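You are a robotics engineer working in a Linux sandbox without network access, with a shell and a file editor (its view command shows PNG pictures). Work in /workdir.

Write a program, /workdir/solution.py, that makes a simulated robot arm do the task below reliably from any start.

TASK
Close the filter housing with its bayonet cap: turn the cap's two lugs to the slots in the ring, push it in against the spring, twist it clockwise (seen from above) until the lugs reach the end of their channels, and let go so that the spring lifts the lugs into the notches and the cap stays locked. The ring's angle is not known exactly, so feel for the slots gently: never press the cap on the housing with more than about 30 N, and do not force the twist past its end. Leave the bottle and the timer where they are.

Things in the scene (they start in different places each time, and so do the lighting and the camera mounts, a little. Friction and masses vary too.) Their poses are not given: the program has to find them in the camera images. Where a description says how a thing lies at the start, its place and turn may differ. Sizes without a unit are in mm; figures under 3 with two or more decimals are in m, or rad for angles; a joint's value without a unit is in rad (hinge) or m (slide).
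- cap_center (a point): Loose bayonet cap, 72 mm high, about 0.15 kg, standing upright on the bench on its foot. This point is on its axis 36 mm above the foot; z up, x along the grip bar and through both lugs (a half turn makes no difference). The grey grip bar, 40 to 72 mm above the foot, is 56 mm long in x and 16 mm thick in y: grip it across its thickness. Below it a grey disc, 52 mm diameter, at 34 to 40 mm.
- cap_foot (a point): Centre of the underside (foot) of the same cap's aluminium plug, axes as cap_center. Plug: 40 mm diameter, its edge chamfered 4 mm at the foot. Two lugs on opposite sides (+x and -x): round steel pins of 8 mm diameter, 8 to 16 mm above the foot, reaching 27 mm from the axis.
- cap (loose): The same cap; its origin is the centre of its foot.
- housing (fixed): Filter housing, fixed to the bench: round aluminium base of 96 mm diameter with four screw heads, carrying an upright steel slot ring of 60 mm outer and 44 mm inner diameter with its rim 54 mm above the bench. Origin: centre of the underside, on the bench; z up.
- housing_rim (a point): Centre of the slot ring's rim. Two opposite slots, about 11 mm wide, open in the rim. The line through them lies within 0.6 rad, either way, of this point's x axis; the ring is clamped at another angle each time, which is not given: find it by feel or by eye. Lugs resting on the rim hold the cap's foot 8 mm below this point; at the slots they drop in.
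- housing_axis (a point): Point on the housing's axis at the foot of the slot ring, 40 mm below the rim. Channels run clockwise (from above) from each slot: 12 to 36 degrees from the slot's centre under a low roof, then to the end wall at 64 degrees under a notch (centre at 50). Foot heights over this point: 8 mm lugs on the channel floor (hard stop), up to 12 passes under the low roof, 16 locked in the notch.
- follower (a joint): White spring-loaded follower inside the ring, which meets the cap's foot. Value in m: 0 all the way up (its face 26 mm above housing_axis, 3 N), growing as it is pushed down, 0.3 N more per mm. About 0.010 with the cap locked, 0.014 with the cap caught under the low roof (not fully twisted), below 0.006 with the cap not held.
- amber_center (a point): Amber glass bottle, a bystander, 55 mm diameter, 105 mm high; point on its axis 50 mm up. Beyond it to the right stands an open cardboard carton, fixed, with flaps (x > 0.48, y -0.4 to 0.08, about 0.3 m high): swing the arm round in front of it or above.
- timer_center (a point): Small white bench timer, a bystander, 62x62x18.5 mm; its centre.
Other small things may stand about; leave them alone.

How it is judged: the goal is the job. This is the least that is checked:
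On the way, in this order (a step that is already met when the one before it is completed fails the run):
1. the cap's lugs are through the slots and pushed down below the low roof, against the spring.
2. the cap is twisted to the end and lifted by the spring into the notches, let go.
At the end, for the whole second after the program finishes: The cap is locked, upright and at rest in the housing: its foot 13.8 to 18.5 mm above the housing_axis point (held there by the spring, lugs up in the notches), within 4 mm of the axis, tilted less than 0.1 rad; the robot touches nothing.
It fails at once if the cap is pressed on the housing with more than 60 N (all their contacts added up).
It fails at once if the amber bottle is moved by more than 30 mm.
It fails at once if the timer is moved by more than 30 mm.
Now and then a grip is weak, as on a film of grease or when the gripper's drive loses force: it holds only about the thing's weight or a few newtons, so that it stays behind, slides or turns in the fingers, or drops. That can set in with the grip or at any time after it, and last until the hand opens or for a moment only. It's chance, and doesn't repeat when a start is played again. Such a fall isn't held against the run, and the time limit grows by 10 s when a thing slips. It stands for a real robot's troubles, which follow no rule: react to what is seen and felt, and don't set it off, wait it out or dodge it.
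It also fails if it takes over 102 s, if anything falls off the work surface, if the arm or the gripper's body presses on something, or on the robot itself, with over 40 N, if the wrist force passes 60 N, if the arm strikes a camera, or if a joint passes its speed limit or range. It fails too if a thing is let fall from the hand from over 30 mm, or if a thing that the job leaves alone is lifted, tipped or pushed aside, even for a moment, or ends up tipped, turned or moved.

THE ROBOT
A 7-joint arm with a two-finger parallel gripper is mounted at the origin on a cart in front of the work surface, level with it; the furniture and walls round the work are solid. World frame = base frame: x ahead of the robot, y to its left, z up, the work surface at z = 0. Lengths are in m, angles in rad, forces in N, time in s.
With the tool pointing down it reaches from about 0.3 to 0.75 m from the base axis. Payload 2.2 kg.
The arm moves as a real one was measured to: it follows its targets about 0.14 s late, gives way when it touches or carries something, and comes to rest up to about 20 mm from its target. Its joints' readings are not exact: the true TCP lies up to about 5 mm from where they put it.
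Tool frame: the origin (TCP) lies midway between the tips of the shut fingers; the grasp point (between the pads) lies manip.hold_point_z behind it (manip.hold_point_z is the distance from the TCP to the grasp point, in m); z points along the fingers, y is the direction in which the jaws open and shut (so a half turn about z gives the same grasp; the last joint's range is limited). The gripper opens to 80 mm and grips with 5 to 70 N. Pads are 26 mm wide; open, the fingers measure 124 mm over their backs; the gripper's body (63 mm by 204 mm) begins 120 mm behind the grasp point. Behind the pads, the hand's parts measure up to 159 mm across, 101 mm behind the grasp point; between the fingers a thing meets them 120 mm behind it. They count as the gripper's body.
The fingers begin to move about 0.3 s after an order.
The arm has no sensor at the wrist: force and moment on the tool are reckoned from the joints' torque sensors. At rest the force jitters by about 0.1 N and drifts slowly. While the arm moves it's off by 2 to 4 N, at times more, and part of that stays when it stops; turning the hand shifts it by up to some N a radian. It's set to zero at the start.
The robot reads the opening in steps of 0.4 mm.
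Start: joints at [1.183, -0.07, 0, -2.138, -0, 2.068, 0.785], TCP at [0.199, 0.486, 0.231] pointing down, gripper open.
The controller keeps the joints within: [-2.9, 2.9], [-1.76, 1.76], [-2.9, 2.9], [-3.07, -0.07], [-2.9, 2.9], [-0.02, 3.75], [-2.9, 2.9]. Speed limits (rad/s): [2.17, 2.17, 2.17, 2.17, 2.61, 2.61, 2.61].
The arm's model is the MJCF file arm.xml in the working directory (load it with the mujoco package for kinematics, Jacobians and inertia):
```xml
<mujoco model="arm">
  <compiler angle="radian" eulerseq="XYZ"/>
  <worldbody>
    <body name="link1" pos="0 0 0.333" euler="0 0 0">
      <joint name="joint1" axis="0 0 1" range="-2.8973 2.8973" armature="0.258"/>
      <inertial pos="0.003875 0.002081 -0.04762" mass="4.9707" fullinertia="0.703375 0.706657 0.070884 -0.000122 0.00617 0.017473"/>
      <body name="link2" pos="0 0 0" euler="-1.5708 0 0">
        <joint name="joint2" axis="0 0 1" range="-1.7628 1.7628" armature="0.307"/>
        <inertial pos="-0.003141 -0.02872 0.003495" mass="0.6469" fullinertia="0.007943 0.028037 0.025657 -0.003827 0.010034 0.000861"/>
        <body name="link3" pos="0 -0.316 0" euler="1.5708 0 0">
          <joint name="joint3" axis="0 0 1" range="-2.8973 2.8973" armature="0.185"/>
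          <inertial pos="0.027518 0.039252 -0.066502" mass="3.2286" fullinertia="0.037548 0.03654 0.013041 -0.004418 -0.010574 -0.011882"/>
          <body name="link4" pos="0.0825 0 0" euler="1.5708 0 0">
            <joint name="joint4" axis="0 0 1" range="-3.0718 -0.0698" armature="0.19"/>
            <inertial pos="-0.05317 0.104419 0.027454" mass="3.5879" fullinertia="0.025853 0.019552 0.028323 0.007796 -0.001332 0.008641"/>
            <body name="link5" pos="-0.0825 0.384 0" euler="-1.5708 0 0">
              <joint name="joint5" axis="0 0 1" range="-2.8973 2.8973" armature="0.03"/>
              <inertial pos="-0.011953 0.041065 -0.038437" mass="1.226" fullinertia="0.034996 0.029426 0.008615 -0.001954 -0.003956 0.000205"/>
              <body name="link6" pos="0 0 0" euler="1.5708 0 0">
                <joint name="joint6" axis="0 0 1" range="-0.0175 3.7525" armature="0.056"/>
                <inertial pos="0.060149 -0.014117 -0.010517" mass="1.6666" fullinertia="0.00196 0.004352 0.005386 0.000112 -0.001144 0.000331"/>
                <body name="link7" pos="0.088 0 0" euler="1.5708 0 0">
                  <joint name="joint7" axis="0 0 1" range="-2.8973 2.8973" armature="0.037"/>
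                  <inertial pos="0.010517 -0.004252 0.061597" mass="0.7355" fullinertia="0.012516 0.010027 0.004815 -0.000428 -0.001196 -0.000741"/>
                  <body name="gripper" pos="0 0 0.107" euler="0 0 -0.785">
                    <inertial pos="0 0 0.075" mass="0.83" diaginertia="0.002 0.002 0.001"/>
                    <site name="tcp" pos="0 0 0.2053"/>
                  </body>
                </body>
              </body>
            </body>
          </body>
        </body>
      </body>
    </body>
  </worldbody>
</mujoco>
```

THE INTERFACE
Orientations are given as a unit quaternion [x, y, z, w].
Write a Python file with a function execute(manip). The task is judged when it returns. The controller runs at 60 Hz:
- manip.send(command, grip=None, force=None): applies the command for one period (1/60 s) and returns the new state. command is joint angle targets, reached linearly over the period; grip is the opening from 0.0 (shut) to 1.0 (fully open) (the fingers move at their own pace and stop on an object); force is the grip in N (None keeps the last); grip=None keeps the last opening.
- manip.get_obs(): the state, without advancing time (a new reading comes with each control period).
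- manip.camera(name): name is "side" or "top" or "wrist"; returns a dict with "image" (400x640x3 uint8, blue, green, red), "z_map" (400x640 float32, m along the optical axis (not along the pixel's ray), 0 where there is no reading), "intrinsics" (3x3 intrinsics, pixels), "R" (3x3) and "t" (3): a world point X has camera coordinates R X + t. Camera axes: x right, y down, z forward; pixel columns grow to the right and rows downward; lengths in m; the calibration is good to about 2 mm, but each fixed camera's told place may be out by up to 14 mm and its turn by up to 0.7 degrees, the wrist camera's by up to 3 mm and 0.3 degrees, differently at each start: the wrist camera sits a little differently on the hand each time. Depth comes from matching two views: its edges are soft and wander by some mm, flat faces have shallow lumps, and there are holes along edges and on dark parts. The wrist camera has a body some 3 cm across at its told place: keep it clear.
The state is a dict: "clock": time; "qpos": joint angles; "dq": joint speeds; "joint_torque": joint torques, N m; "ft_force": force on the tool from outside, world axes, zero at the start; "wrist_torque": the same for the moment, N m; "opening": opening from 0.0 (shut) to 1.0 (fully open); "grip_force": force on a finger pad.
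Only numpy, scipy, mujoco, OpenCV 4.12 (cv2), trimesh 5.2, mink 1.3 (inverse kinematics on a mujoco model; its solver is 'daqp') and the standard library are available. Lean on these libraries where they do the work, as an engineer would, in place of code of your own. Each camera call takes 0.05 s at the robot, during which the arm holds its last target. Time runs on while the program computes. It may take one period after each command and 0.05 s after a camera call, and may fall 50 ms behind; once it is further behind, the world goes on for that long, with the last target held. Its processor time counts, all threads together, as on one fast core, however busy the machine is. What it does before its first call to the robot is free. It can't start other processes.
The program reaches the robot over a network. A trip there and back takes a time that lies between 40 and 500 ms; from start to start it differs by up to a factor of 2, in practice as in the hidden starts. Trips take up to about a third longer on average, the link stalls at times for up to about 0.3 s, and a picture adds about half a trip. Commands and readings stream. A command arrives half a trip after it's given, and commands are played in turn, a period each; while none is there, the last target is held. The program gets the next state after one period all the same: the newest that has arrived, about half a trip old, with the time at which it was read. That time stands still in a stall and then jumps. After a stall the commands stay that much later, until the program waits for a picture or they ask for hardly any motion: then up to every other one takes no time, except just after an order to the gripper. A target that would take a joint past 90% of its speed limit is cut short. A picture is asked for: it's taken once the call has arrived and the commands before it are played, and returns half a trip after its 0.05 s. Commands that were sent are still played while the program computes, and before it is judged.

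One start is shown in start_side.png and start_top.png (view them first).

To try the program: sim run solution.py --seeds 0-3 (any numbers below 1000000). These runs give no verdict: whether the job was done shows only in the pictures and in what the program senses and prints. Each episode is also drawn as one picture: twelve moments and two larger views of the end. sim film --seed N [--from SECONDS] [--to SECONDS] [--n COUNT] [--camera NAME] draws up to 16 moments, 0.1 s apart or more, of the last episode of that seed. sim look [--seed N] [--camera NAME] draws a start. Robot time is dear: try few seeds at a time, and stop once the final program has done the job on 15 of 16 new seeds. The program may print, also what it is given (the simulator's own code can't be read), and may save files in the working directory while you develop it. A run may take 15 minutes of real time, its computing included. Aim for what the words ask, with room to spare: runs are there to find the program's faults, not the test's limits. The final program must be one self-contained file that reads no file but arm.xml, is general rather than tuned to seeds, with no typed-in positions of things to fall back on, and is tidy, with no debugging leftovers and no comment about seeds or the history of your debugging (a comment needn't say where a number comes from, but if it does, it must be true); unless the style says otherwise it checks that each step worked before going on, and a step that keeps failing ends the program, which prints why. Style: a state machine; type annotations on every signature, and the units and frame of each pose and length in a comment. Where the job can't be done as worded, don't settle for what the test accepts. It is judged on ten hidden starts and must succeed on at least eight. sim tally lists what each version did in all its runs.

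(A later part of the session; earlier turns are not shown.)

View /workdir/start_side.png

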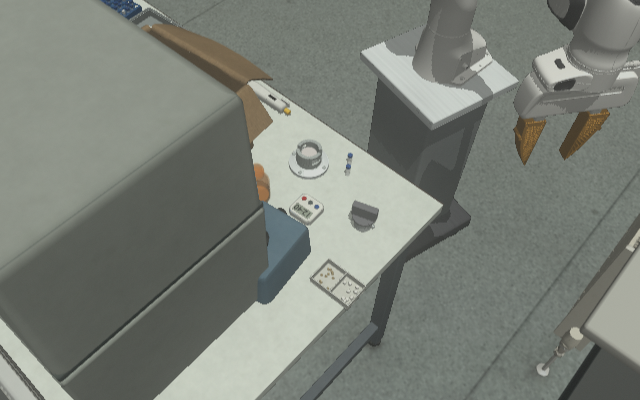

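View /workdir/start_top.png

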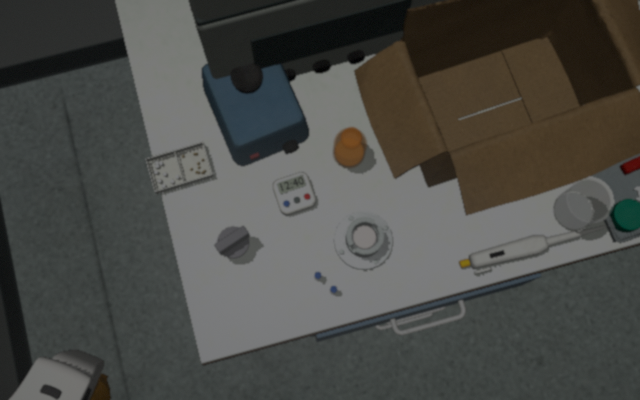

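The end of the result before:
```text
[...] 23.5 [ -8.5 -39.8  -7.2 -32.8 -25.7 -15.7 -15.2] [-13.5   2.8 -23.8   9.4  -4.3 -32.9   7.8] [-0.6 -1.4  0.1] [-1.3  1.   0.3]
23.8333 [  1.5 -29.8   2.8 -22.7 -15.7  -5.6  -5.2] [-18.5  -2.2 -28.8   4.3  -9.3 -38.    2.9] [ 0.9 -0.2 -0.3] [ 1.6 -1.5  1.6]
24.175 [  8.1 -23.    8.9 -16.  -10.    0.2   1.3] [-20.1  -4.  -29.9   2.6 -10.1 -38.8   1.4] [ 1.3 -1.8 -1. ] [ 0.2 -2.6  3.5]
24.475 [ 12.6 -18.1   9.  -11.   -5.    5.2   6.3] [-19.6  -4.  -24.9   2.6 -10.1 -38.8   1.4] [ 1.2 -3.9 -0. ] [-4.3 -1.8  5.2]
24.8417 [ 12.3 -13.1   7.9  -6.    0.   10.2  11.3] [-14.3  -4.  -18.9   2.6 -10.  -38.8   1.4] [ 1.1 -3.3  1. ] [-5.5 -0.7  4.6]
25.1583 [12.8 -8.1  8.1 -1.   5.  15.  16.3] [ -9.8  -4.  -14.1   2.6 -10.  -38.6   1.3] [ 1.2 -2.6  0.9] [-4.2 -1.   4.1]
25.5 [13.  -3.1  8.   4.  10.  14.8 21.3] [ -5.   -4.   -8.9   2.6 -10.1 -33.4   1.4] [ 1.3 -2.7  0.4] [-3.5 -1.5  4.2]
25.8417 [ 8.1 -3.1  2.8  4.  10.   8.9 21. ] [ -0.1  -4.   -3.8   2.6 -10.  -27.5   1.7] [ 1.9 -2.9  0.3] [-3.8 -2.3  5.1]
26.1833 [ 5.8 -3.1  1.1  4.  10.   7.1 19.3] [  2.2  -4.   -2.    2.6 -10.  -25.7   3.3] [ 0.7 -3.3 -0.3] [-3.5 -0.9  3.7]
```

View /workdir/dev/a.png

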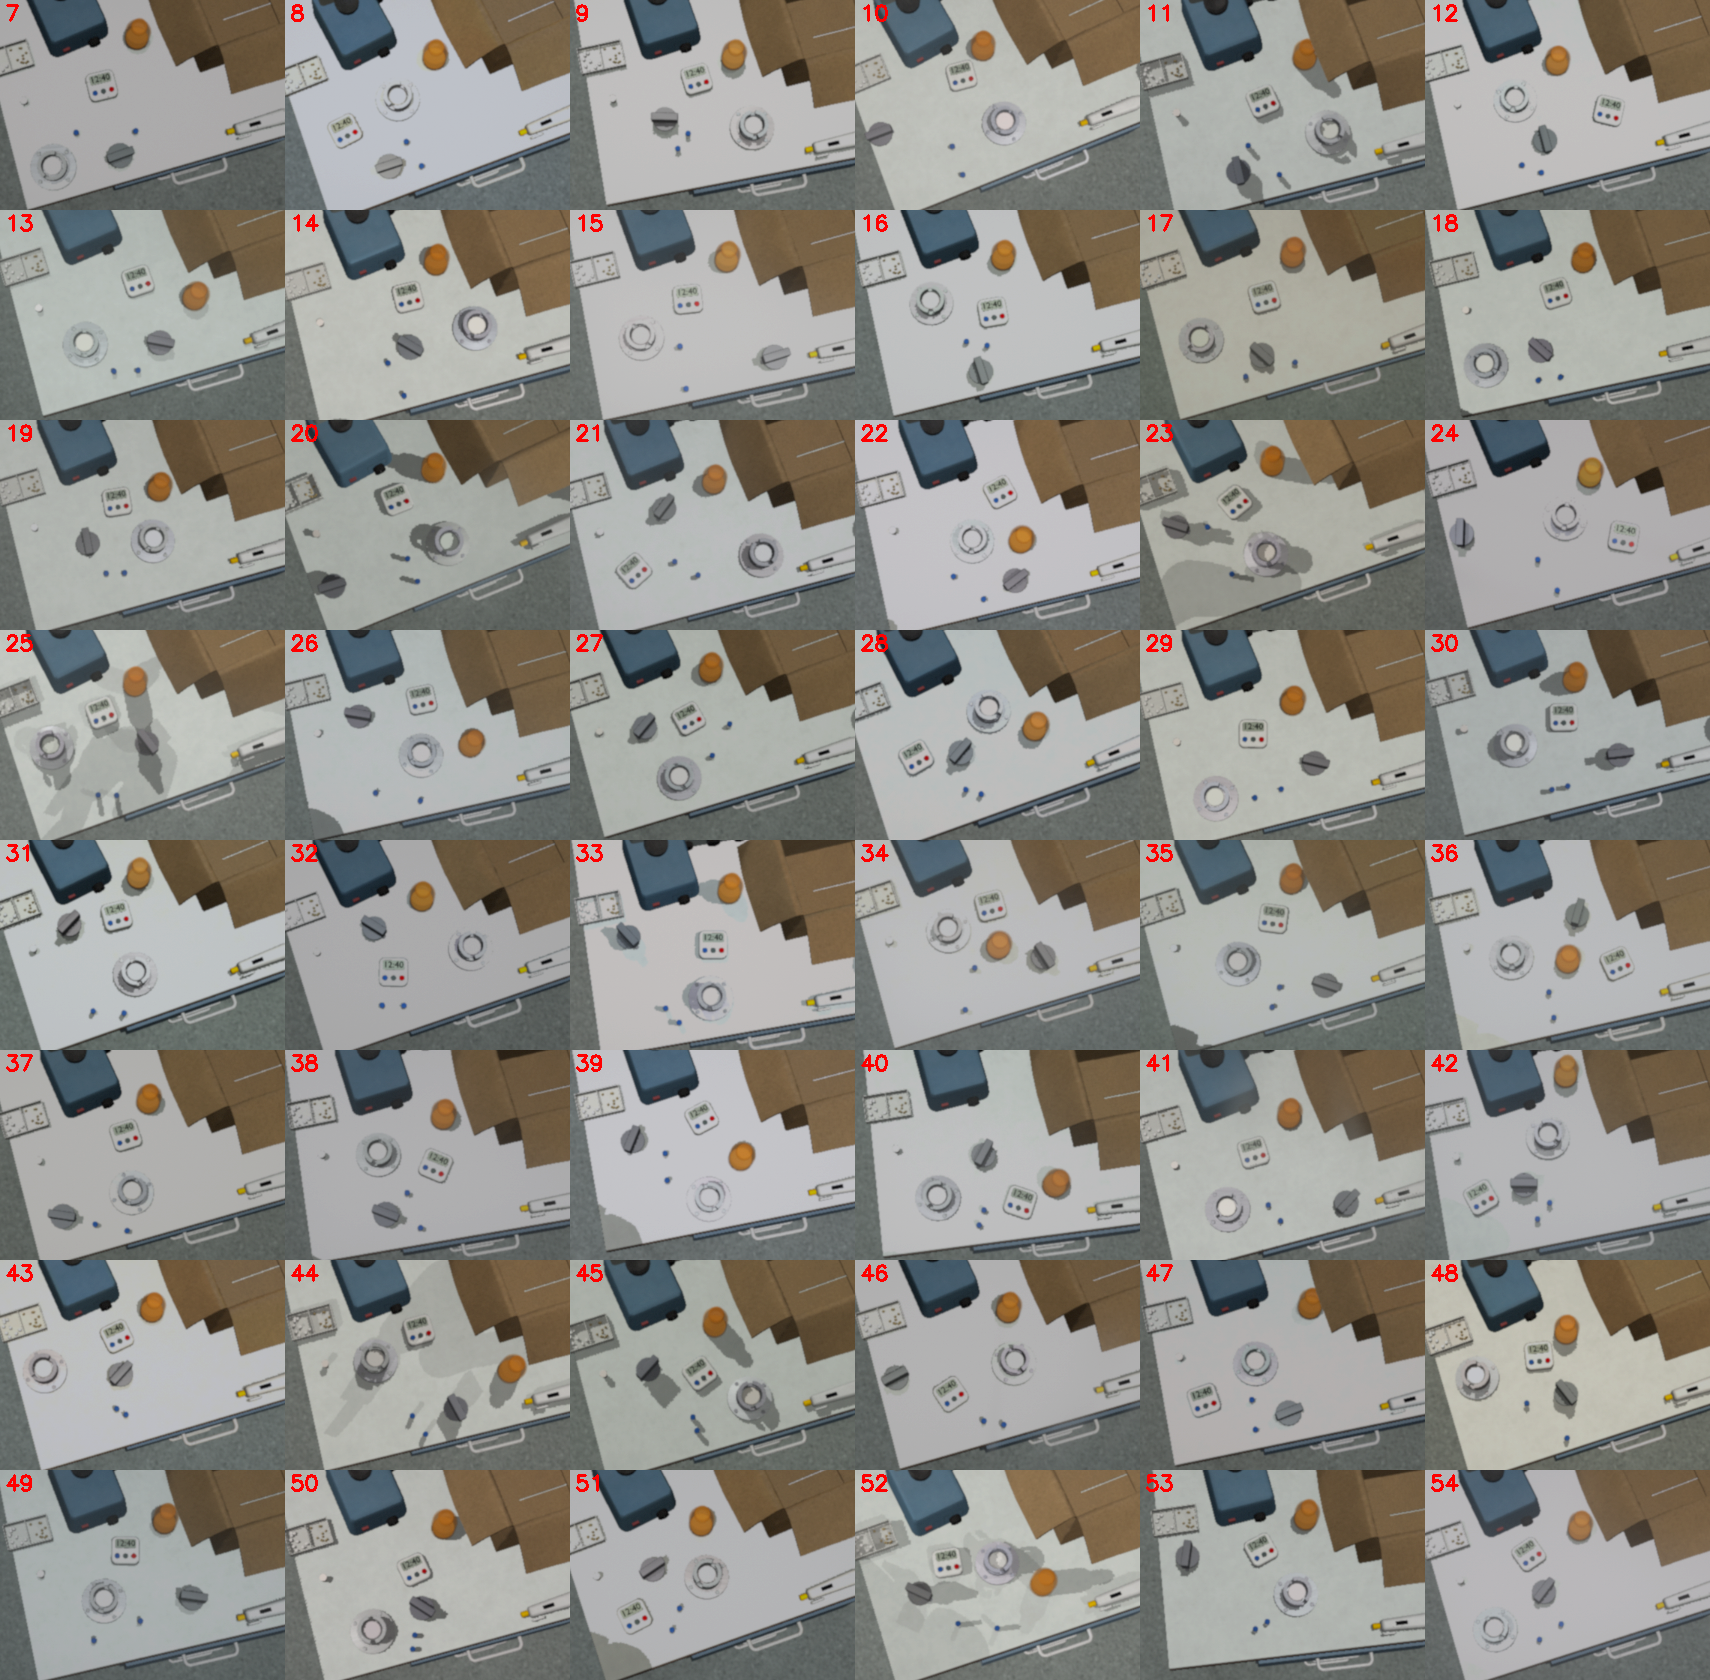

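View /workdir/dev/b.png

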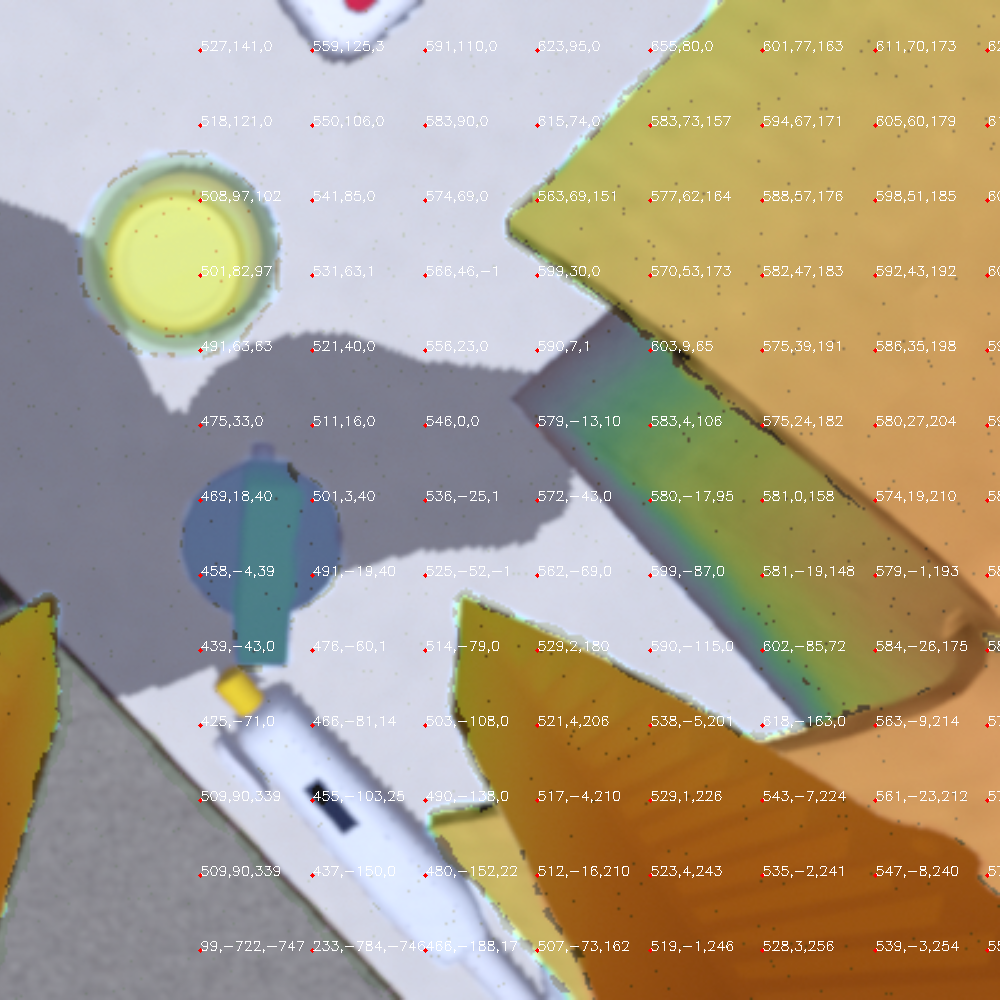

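```bash
cd /workdir; cat > dev/p1.py <<'E'
"""Close a filter housing with its bayonet cap.

The top camera finds the parts and the obstacles, the wrist camera measures the slots and the cap,
and the cap is pushed in and twisted by feel. The job is the state machine in class Job.

Units are m, rad, s, N and N m. Points are in the world (base) frame unless a comment says
otherwise. A hand pose is [x, y, z, yaw] of the TCP with the fingers pointing down; yaw is the
heading of the tool's x axis, anticlockwise from world x seen from above. The hand frame has its
origin at the TCP, x along the tool's x (towards the wrist camera) and z up along the fingers.
"""
from collections import deque
from dataclasses import dataclass
from enum import Enum, auto
from typing import Any, Callable, Iterable

import cv2
import mink
import mujoco
import numpy as np
from scipy import ndimage
from scipy.optimize import least_squares
from scipy.spatial.transform import Rotation

Array = np.ndarray

# Cap: heights above its foot and sizes, m.
CAP_HEIGHT = 0.072
DISC_TOP = 0.040
GRIP_HEIGHT = 0.046  # where the fingertips go
BAR_LENGTH = 0.056
BAR_THICKNESS = 0.016

# Housing, m.
RIM_HEIGHT = 0.054  # above the bench
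RIM_RADIUS = 0.026  # middle of the ring's wall
# Depth of the cap's foot below the rim, m.
DEPTH_ON_RIM = 0.008
DEPTH_IN_SLOTS = 0.013
DEPTH_LOCKED = 0.024
DEPTH_UNDER_ROOF = 0.028
DEPTH_FLOOR = 0.032
# Clockwise turn of the lugs from the slots' centre, rad.
TURN_NOTCH = np.radians(50.0)

# Robot.
DT = 1 / 60  # s
MAX_GAP = 0.080  # m between the pads
WORK_GAP = 0.044  # m between the pads when going for the bar
GRIP_FORCE = 50.0  # N
UP = np.array([0.0, 0.0, 1.0])


class StepFailed(Exception):
    """A step did not have the effect it should have had."""


def wrap_half_turn(angle: float) -> float:
    """The angle (rad) brought within a quarter turn of zero by whole half turns."""
    return (angle + np.pi / 2) % np.pi - np.pi / 2


def turn(yaw: float) -> Array:
    """Rotation matrix for yaw (rad) about the vertical."""
    return Rotation.from_rotvec(yaw * UP).as_matrix()


def at_height(pose: Array, z: float) -> Array:
    """The same hand pose at world height z (m)."""
    return np.r_[pose[:2], z, pose[3:]]


# ---------------------------------------------------------------------------- perception


class View:
    """One camera frame as per-pixel world points (m), with their heights above the bench (m)."""

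    def __init__(self, frame: dict[str, Array]) -> None:
        self.frame = frame
        depth = frame["z_map"]
        rows, cols = np.indices(depth.shape)
        pixels = np.dstack([cols, rows, np.ones_like(rows)])
        self.rays = pixels @ (np.linalg.inv(frame["intrinsics"]).T @ frame["R"])
        self.origin = -frame["R"].T @ frame["t"]
        self.points = self.origin + self.rays * depth[..., None]
        self.valid = depth > 0
        saturation = cv2.cvtColor(frame["image"], cv2.COLOR_BGR2HSV)[..., 1]
        self.grey = self.valid & (saturation < 90)
        plane = self._bench_plane()
        self.height = self.points[..., 2] - self.points[..., :2] @ plane[:2] - plane[2]

    def _bench_plane(self) -> Array:
        """[a, b, c] of the bench z = a x + b y + c (world, m) as this camera sees it."""
        points = self.points[::4, ::4][self.valid[::4, ::4]]
        points = points[np.abs(points[:, 2]) < 0.04]
        if len(points) < 100:
            raise StepFailed("the bench is not in view")
        design = np.c_[points[:, :2], np.ones(len(points))]
        plane = np.array([0.0, 0.0, np.median(points[:, 2])])
        for band in (0.012, 0.008, 0.005, 0.004):
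            inliers = np.abs(design @ plane - points[:, 2]) < band
            plane = np.linalg.lstsq(design[inliers], points[inliers, 2], rcond=None)[0]
        return plane

    def near(self, centre: Array, radius: float) -> Array:
        """Mask of the pixels within radius (m) of the vertical through centre (world, m)."""
        return np.linalg.norm(self.points[..., :2] - centre[:2], axis=-1) < radius

    def sample(self, image: Array, points: Array) -> Array:
        """Values of a per-pixel image where the points (world, m) appear."""
        pixels = (points @ self.frame["R"].T + self.frame["t"]) @ self.frame["intrinsics"].T
        where = [pixels[..., 1] / pixels[..., 2], pixels[..., 0] / pixels[..., 2]]
        return ndimage.map_coordinates(image.astype(float), where, order=1)


def patches(mask: Array, min_pixels: int) -> list[Array]:
    """Connected parts of a pixel mask with pinholes closed, largest first."""
    closed = cv2.morphologyEx(mask.astype(np.uint8), cv2.MORPH_CLOSE, np.ones((3, 3), np.uint8))
    _, labels, stats, _ = cv2.connectedComponentsWithStats(closed)
    areas = stats[1:, cv2.CC_STAT_AREA]
    return [labels == i + 1 for i in np.argsort(-areas) if areas[i] >= min_pixels]


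def find_blob(view: View, shape: Array) -> Array | None:
    """World xy (m) of the grey blob most like shape = [height, width, length] (m), if any is."""
    best, best_misfit = None, 3.0
    for patch in patches(view.grey & (view.height > 0.027) & (view.height < 0.13), 300):
        xy = view.points[patch & view.valid][:, :2]
        top = np.percentile(view.height[patch & view.valid], 90)
        seen = np.r_[top, 4 * np.sqrt(np.linalg.eigvalsh(np.cov(xy.T)))]
        misfit = np.linalg.norm((seen - shape) / [0.006, 0.010, 0.012])
        if misfit < best_misfit and 0.3 < np.linalg.norm(xy.mean(axis=0)) < 0.8:
            best, best_misfit = xy.mean(axis=0), misfit
    return best


@dataclass
class Housing:
    rim: Array  # centre of the rim, world, m
    slot_yaw: float  # heading of the line through the slots, world, rad


def measure_housing(view: View, guess: Array) -> Housing:
    """Fit the rim and its slots in a wrist view, near guess (world xy, m)."""
    on_rim = view.grey & view.near(guess, 0.065) & (np.abs(view.height - RIM_HEIGHT) < 0.004)
    arcs = patches(on_rim, 150)[:2]
    if not arcs:
        raise StepFailed("the housing's rim is not in view")
    on_rim = np.any(arcs, axis=0)
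    points = view.points[on_rim & view.valid]

    def radial_errors(xy: Array) -> Array:
        return np.linalg.norm(points[:, :2] - xy, axis=1) - RIM_RADIUS

    fit = least_squares(radial_errors, points[:, :2].mean(axis=0), loss="soft_l1", f_scale=0.004)
    rim = np.r_[fit.x, np.median(points[:, 2])]

    angles = np.radians(np.arange(360))
    spokes = np.c_[np.cos(angles), np.sin(angles), np.zeros(360)]
    radii = RIM_RADIUS + np.linspace(-0.0015, 0.0015, 5)
    missing = 1 - view.sample(on_rim, rim + radii[:, None, None] * spokes).mean(axis=0)
    missing = missing.reshape(2, 180).mean(axis=0)
    match = ndimage.uniform_filter1d(missing, 25, mode="wrap")
    if match.max() < 0.7 or missing.mean() > 0.4:
        raise StepFailed("what is in view is not a ring with two slots")
    window = match.argmax() + np.arange(-22, 23)  # degrees
    return Housing(rim, np.radians(np.average(window, weights=missing[window % 180] ** 2)))


@dataclass
class Cap:
    top: Array  # centre of the bar's top face, world, m
    yaw: float  # heading of the bar, world, rad
    axis: Array  # unit vector from foot to top, world
    height: float  # of the top above the bench, m
    size: Array


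def measure_cap(view: View, guess: Array, ceiling: float) -> Cap | None:
    """Fit the bar's top face in a wrist view, near guess (world xy, m) and below ceiling (m)."""
    region = view.grey & view.near(guess, 0.055) & (view.height > 0.06) & (view.height < ceiling)
    if region.sum() < 300:
        return None
    points = view.points[region]
    face = points[:, 2] > np.percentile(points[:, 2], 97) - 0.008
    for band in (0.003, 0.002, 0.0015, 0.0015):
        centre = points[face].mean(axis=0)
        normal = np.linalg.eigh(np.cov(points[face].T))[1][:, 0]
        face = np.abs((points - centre) @ normal) < band
    faces = patches(region & (np.abs((view.points - centre) @ normal) < 0.003), 300)
    if not faces:
        return None
    rays = view.rays[faces[0]]
    points = view.origin + rays * ((centre - view.origin) @ normal / (rays @ normal))[:, None]
    area = np.linalg.norm(points - view.origin, axis=1) ** 3 / np.linalg.norm(rays, axis=1) ** 3
    spread, axes = np.linalg.eigh(np.cov(points.T, aweights=area))
    size = np.sqrt(12 * spread[1:])
    return Cap(np.average(points, axis=0, weights=area), np.arctan2(axes[1, 2], axes[0, 2]),
               normal * np.sign(normal[2]), np.median(view.height[faces[0] & view.valid]), size)


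# ---------------------------------------------------------------------------- motion


class Arm:
    """Streams hand poses to the robot and trims away the error that joint friction leaves."""

    FLIP = np.diag([1.0, -1.0, -1.0])  # between tool axes and hand axes
    TRIM_GAIN = 2.0  # 1/s
    # The rest are per axis: x, y, z (m), yaw, pitch, roll (rad).
    MAX_ERROR = np.array([0.006, 0.006, 0.006, 0.03, 0.03, 0.03])
    MAX_TRIM = np.array([0.025, 0.025, 0.025, 0.06, 0.08, 0.08])

    def __init__(self, manip: Any) -> None:
        model = mujoco.MjModel.from_xml_path("arm.xml")
        self.manip = manip
        self.commanded = mink.Configuration(model)
        self.measured = mink.Configuration(model)
        self.tcp_task = mink.FrameTask("tcp", "site", position_cost=1.0, orientation_cost=0.5)
        self.elbow_task = mink.PostureTask(model, cost=[0, 0, 0.05, 0, 0, 0, 0])
        self.elbow_task.set_target(np.zeros(model.nq))
        self.loads: deque[Array] = deque(maxlen=6)
        self._read(manip.get_obs())
        self.commanded.update(self.state["qpos"])
        self.fresh = True  # whether the last period brought a new reading
        self.gap = MAX_GAP  # ordered distance between the pads, m
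        self.goal = self.pose[:4].copy()  # hand pose
        self.trim = np.zeros(6)
        self.recent_goals = deque([np.r_[self.goal, 0, 0]], maxlen=27)

    def _read(self, state: dict[str, Any]) -> None:
        """Take in a reading; pose becomes the measured hand pose followed by pitch and roll (rad)."""
        self.state = state
        self.measured.update(state["qpos"])
        tcp = self.measured.get_transform_frame_to_world("tcp", "site")
        self.axes = tcp.rotation().as_matrix() @ self.FLIP
        angles = Rotation.from_matrix(self.axes).as_euler("ZYX")
        unwrapped = state["qpos"][0] - state["qpos"][6] + np.pi / 4
        angles[0] = unwrapped + wrap_half_turn(angles[0] - unwrapped)
        self.pose = np.r_[tcp.translation(), angles]
        self.loads.append(np.r_[state["ft_force"], state["wrist_torque"][2]])

    @property
    def load(self) -> Array:
        """Smoothed force on the tool (world, N) followed by the moment about the vertical (N m)."""
        return np.mean(self.loads, axis=0)

    def step(self, trimmed: Array | float = 1.0, **gripper: float) -> None:
        """Send the goal for one period, trimming the axes for which trimmed is 1."""
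        goal = np.r_[self.goal, 0, 0]
        self.recent_goals.append(goal)
        if self.fresh:
            # The arm runs late, so only what lies outside the span of the recent goals is an error.
            span = np.array(self.recent_goals)
            error = np.clip(self.pose, span.min(axis=0), span.max(axis=0)) - self.pose
            self.trim += trimmed * self.TRIM_GAIN * DT * np.clip(error, -self.MAX_ERROR, self.MAX_ERROR)
            self.trim = np.clip(self.trim, -self.MAX_TRIM, self.MAX_TRIM)
        target = goal + self.trim
        axes = mink.SO3.from_matrix(Rotation.from_euler("ZYX", target[3:]).as_matrix() @ self.FLIP)
        self.tcp_task.set_target(mink.SE3.from_rotation_and_translation(axes, target[:3]))
        speeds = mink.solve_ik(self.commanded, [self.tcp_task, self.elbow_task], DT, "daqp", 1e-6)
        self.commanded.integrate_inplace(speeds, DT)
        state = self.manip.send(self.commanded.q, **gripper)
        self.fresh = state["clock"] > self.state["clock"]
        if self.fresh:
            self._read(state)

    def hold(self, seconds: float, trimmed: Array | float = 1.0) -> None:
        """Keep the goal for a while."""
        for _ in range(round(seconds / DT)):
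            self.step(trimmed)

    def move(self, pose: Array, speed: float = 0.3, trimmed: Array | float = 1.0) -> None:
        """Go straight to a hand pose, smoothly, at no more than speed (m/s)."""
        start, change = self.goal.copy(), pose - self.goal
        distance = np.linalg.norm(change[:3])
        seconds = max(np.pi / 2 * distance / speed, 1.1 * abs(change[3]), 2.5 * np.sqrt(distance))
        for phase in np.linspace(0, np.pi, int(seconds / DT) + 2)[1:]:
            self.goal = start + change * (1 - np.cos(phase)) / 2
            self.step(trimmed)

    def settle(self, tolerance: float = 0.001) -> None:
        """Wait until the hand is at rest within tolerance (m) of its goal, or nearly so."""
        for _ in range(round(2.5 / DT)):
            self.step()
            error = np.r_[self.goal, 0, 0] - self.pose
            if (np.linalg.norm(error[:3]) < tolerance and np.abs(error[3:]).max() < 8 * tolerance
                    and np.abs(self.state["dq"]).max() < 0.02):
                return
        if np.linalg.norm(error[:3]) > 0.006:
            raise StepFailed("the hand is held back from its goal")

    def set_gap(self, gap: float, seconds: float) -> None:
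        """Order the pads to a distance gap (m) and give them some time, with the arm left as it is."""
        self.gap = gap
        self.step(0.0, grip=gap / MAX_GAP, force=GRIP_FORCE)
        self.hold(seconds, 0.0)

    def look(self, camera: str) -> View:
        """Take a picture."""
        return View(self.manip.camera(camera))
E
cat > dev/rec.py <<'E'

import pickle as _p
_LOG=[];_PICS=[];_step=Arm.step;_TAG=['']
def _s(self,*a,**k):
    _step(self,*a,**k);_LOG.append(dict(self.state,goal=self.goal.copy(),pose=self.pose,trim=self.trim.copy(),cmd=self.commanded.q,fresh=self.fresh))
Arm.step=_s
def _l(self,c):
    f=self.manip.camera(c);_PICS.append((c,f,self.pose,self.state));return View(f)
Arm.look=_l
_ex=execute
def execute(m):
    try:_ex(m)
    finally:
        n='dev/r_%d.pkl'%(abs(_PICS[0][1]['t'][0])*1e6);print(n);_p.dump((_LOG,_PICS),open(n,'wb'))
E
cat > dev/e2b.py <<'E'
def execute(m):
    np.set_printoptions(precision=4,suppress=True,linewidth=200)
    a=Arm(m);v=a.look('top');c=find_blob(v,np.array([.068,.046,.062]));h=find_blob(v,np.array([.044,.061,.067]))
    a.set_gap(WORK_GAP,0)
    def over(xy,z,y):return np.r_[xy[:2]-turn(y)[:2,0]*.02,z,y]
    a.move(over(h,.16,.6));a.settle(.004);H=measure_housing(a.look('wrist'),h);print(a.state['clock'],H)
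    y=wrap_half_turn(H.slot_yaw-.6)+.6
    a.move(over(H.rim,.10,y));a.settle(.003)
    for i in range(3):H=measure_housing(a.look('wrist'),h);print(a.state['clock'],H)
    a.move(at_height(a.goal,.15));a.move(over(c,.15,y));a.settle(.004);C=measure_cap(a.look('wrist'),c,.12);print(a.state['clock'],C)
    yc=wrap_half_turn(C.yaw-.8)+.8
    a.move(np.r_[C.top[:2],.095,yc]);a.settle(.002)
    for i in range(2):C=measure_cap(a.look('wrist'),c,.12);print(a.state['clock'],C)
    a.move(np.r_[C.top-UP*.026,yc+wrap_half_turn(C.yaw-yc)],.06);a.settle()
    def ih(n):
        C=measure_cap(a.look('wrist'),a.pose,a.pose[2]+.045);print(n,a.state['clock'],a.state['opening']*80,a.state['grip_force'],a.load,C and ((C.top-a.pose[:3])@a.axes,C.axis@a.axes,wrap_half_turn(C.yaw-a.pose[3]),C.size))
    ih('open');a.set_gap(0,1.);ih('shut');a.move(at_height(a.goal,.13),.1);a.settle(.003);ih('up');ih('up')
    a.move(np.r_[H.rim[:2],.13,y]);a.settle();ih('over');a.move(at_height(a.goal,.107),.025);a.hold(.5);ih('low')
    a.move(at_height(a.goal,.13));a.hold(.3)
E
cat dev/p1.py dev/e2b.py dev/rec.py > dev/e2.py; sim run dev/e2.py --seeds 6-8
```

```text
seed 6: stopped at 5.34 s: the program stopped with an error, or used up its computing time (5.34 s)
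  peaks (forces smoothed over 0.04 s; joint_speed as a share of its limit): {'wrist_N': 1.79, 'joint_speed': 0.34}
  printed:
    Traceback (most recent call last):
      File "/workdir/dev/e2.py", line 332, in execute
        try:_ex(m)
            ~~~^^^
      File "/workdir/dev/e2.py", line 307, in execute
        a.move(over(h,.16,.6));a.settle(.004);H=measure_housing(a.look('wrist'),h);print(a.state['clock'],H)
                               ~~~~~~~~^^^^^^
      File "/workdir/dev/e2.py", line 291, in settle
        raise StepFailed("the hand is held back from its goal")
    program.StepFailed: the hand is held back from its goal
    dev/r_163587.pkl
seed 7: stopped at 12.30 s: the program stopped with an error, or used up its computing time (12.3 s)
  peaks (forces smoothed over 0.04 s; joint_speed as a share of its limit): {'wrist_N': 2.03, 'joint_speed': 0.55}
  printed:
    Traceback (most recent call last):
      File "/workdir/dev/e2.py", line 332, in execute
        try:_ex(m)
            ~~~^^^
      File "/workdir/dev/e2.py", line 315, in execute
        a.move(np.r_[C.top-UP*.026,yc+wrap_half_turn(C.yaw-yc)],.06);a.settle()
                     ^^^^^
    AttributeError: 'NoneType' object has no attribute 'top'
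    2.7417 Housing(rim=array([0.3744, 0.3169, 0.053 ]), slot_yaw=np.float64(2.6990429743889095))
    5.4833 Housing(rim=array([0.3762, 0.3165, 0.0531]), slot_yaw=np.float64(2.716509597130909))
    5.4833 Housing(rim=array([0.3763, 0.3165, 0.0531]), slot_yaw=np.float64(2.7085511828857247))
    5.4833 Housing(rim=array([0.3761, 0.3165, 0.0531]), slot_yaw=np.float64(2.714974142888645))
    8.3667 Cap(top=array([0.3964, 0.1772, 0.0715]), yaw=np.float64(1.8764434508914662), axis=array([0.0422, 0.0067, 0.9991]), height=np.float64(0.07208586668919684), size=array([0.014 , 0.0523]))
    11.625 None
    11.625 None
    dev/r_190814.pkl
seed 8: stopped at 15.63 s: the program stopped with an error, or used up its computing time (15.63 s)
  peaks (forces smoothed over 0.04 s; joint_speed as a share of its limit): {'wrist_N': 1.33, 'joint_speed': 0.56}
  printed:
    Traceback (most recent call last):
      File "/workdir/dev/e2.py", line 332, in execute
        try:_ex(m)
            ~~~^^^
      File "/workdir/dev/e2.py", line 315, in execute
        a.move(np.r_[C.top-UP*.026,yc+wrap_half_turn(C.yaw-yc)],.06);a.settle()
                     ^^^^^
    AttributeError: 'NoneType' object has no attribute 'top'
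    4.225 Housing(rim=array([0.5371, 0.2079, 0.0536]), slot_yaw=np.float64(2.6041966247613706))
    7.075 Housing(rim=array([0.5378, 0.2079, 0.0534]), slot_yaw=np.float64(2.6095989303180804))
    7.075 Housing(rim=array([0.5377, 0.208 , 0.0535]), slot_yaw=np.float64(2.6052397757486356))
    7.075 Housing(rim=array([0.5378, 0.208 , 0.0535]), slot_yaw=np.float64(2.5971946656256217))
    9.9333 Cap(top=array([0.3902, 0.2379, 0.072 ]), yaw=np.float64(1.7830798417826195), axis=array([ 0.0285, -0.0014,  0.9996]), height=np.float64(0.0718624820286637), size=array([0.0146, 0.0528]))
    15.175 Cap(top=array([0.3845, 0.26  , 0.0739]), yaw=np.float64(-2.9647451648029386), axis=array([-0.087 ,  0.453 ,  0.8873]), height=np.float64(0.07189411731732387), size=array([0.0087, 0.0129]))
    15.175 None
    dev/r_245133.pkl
seed 6 drawn, picture: /workdir/pics/film_11_6.png
seed 7 drawn, picture: /workdir/pics/film_11_7.png
seed 8 drawn, picture: /workdir/pics/film_11_8.png
3 run
```

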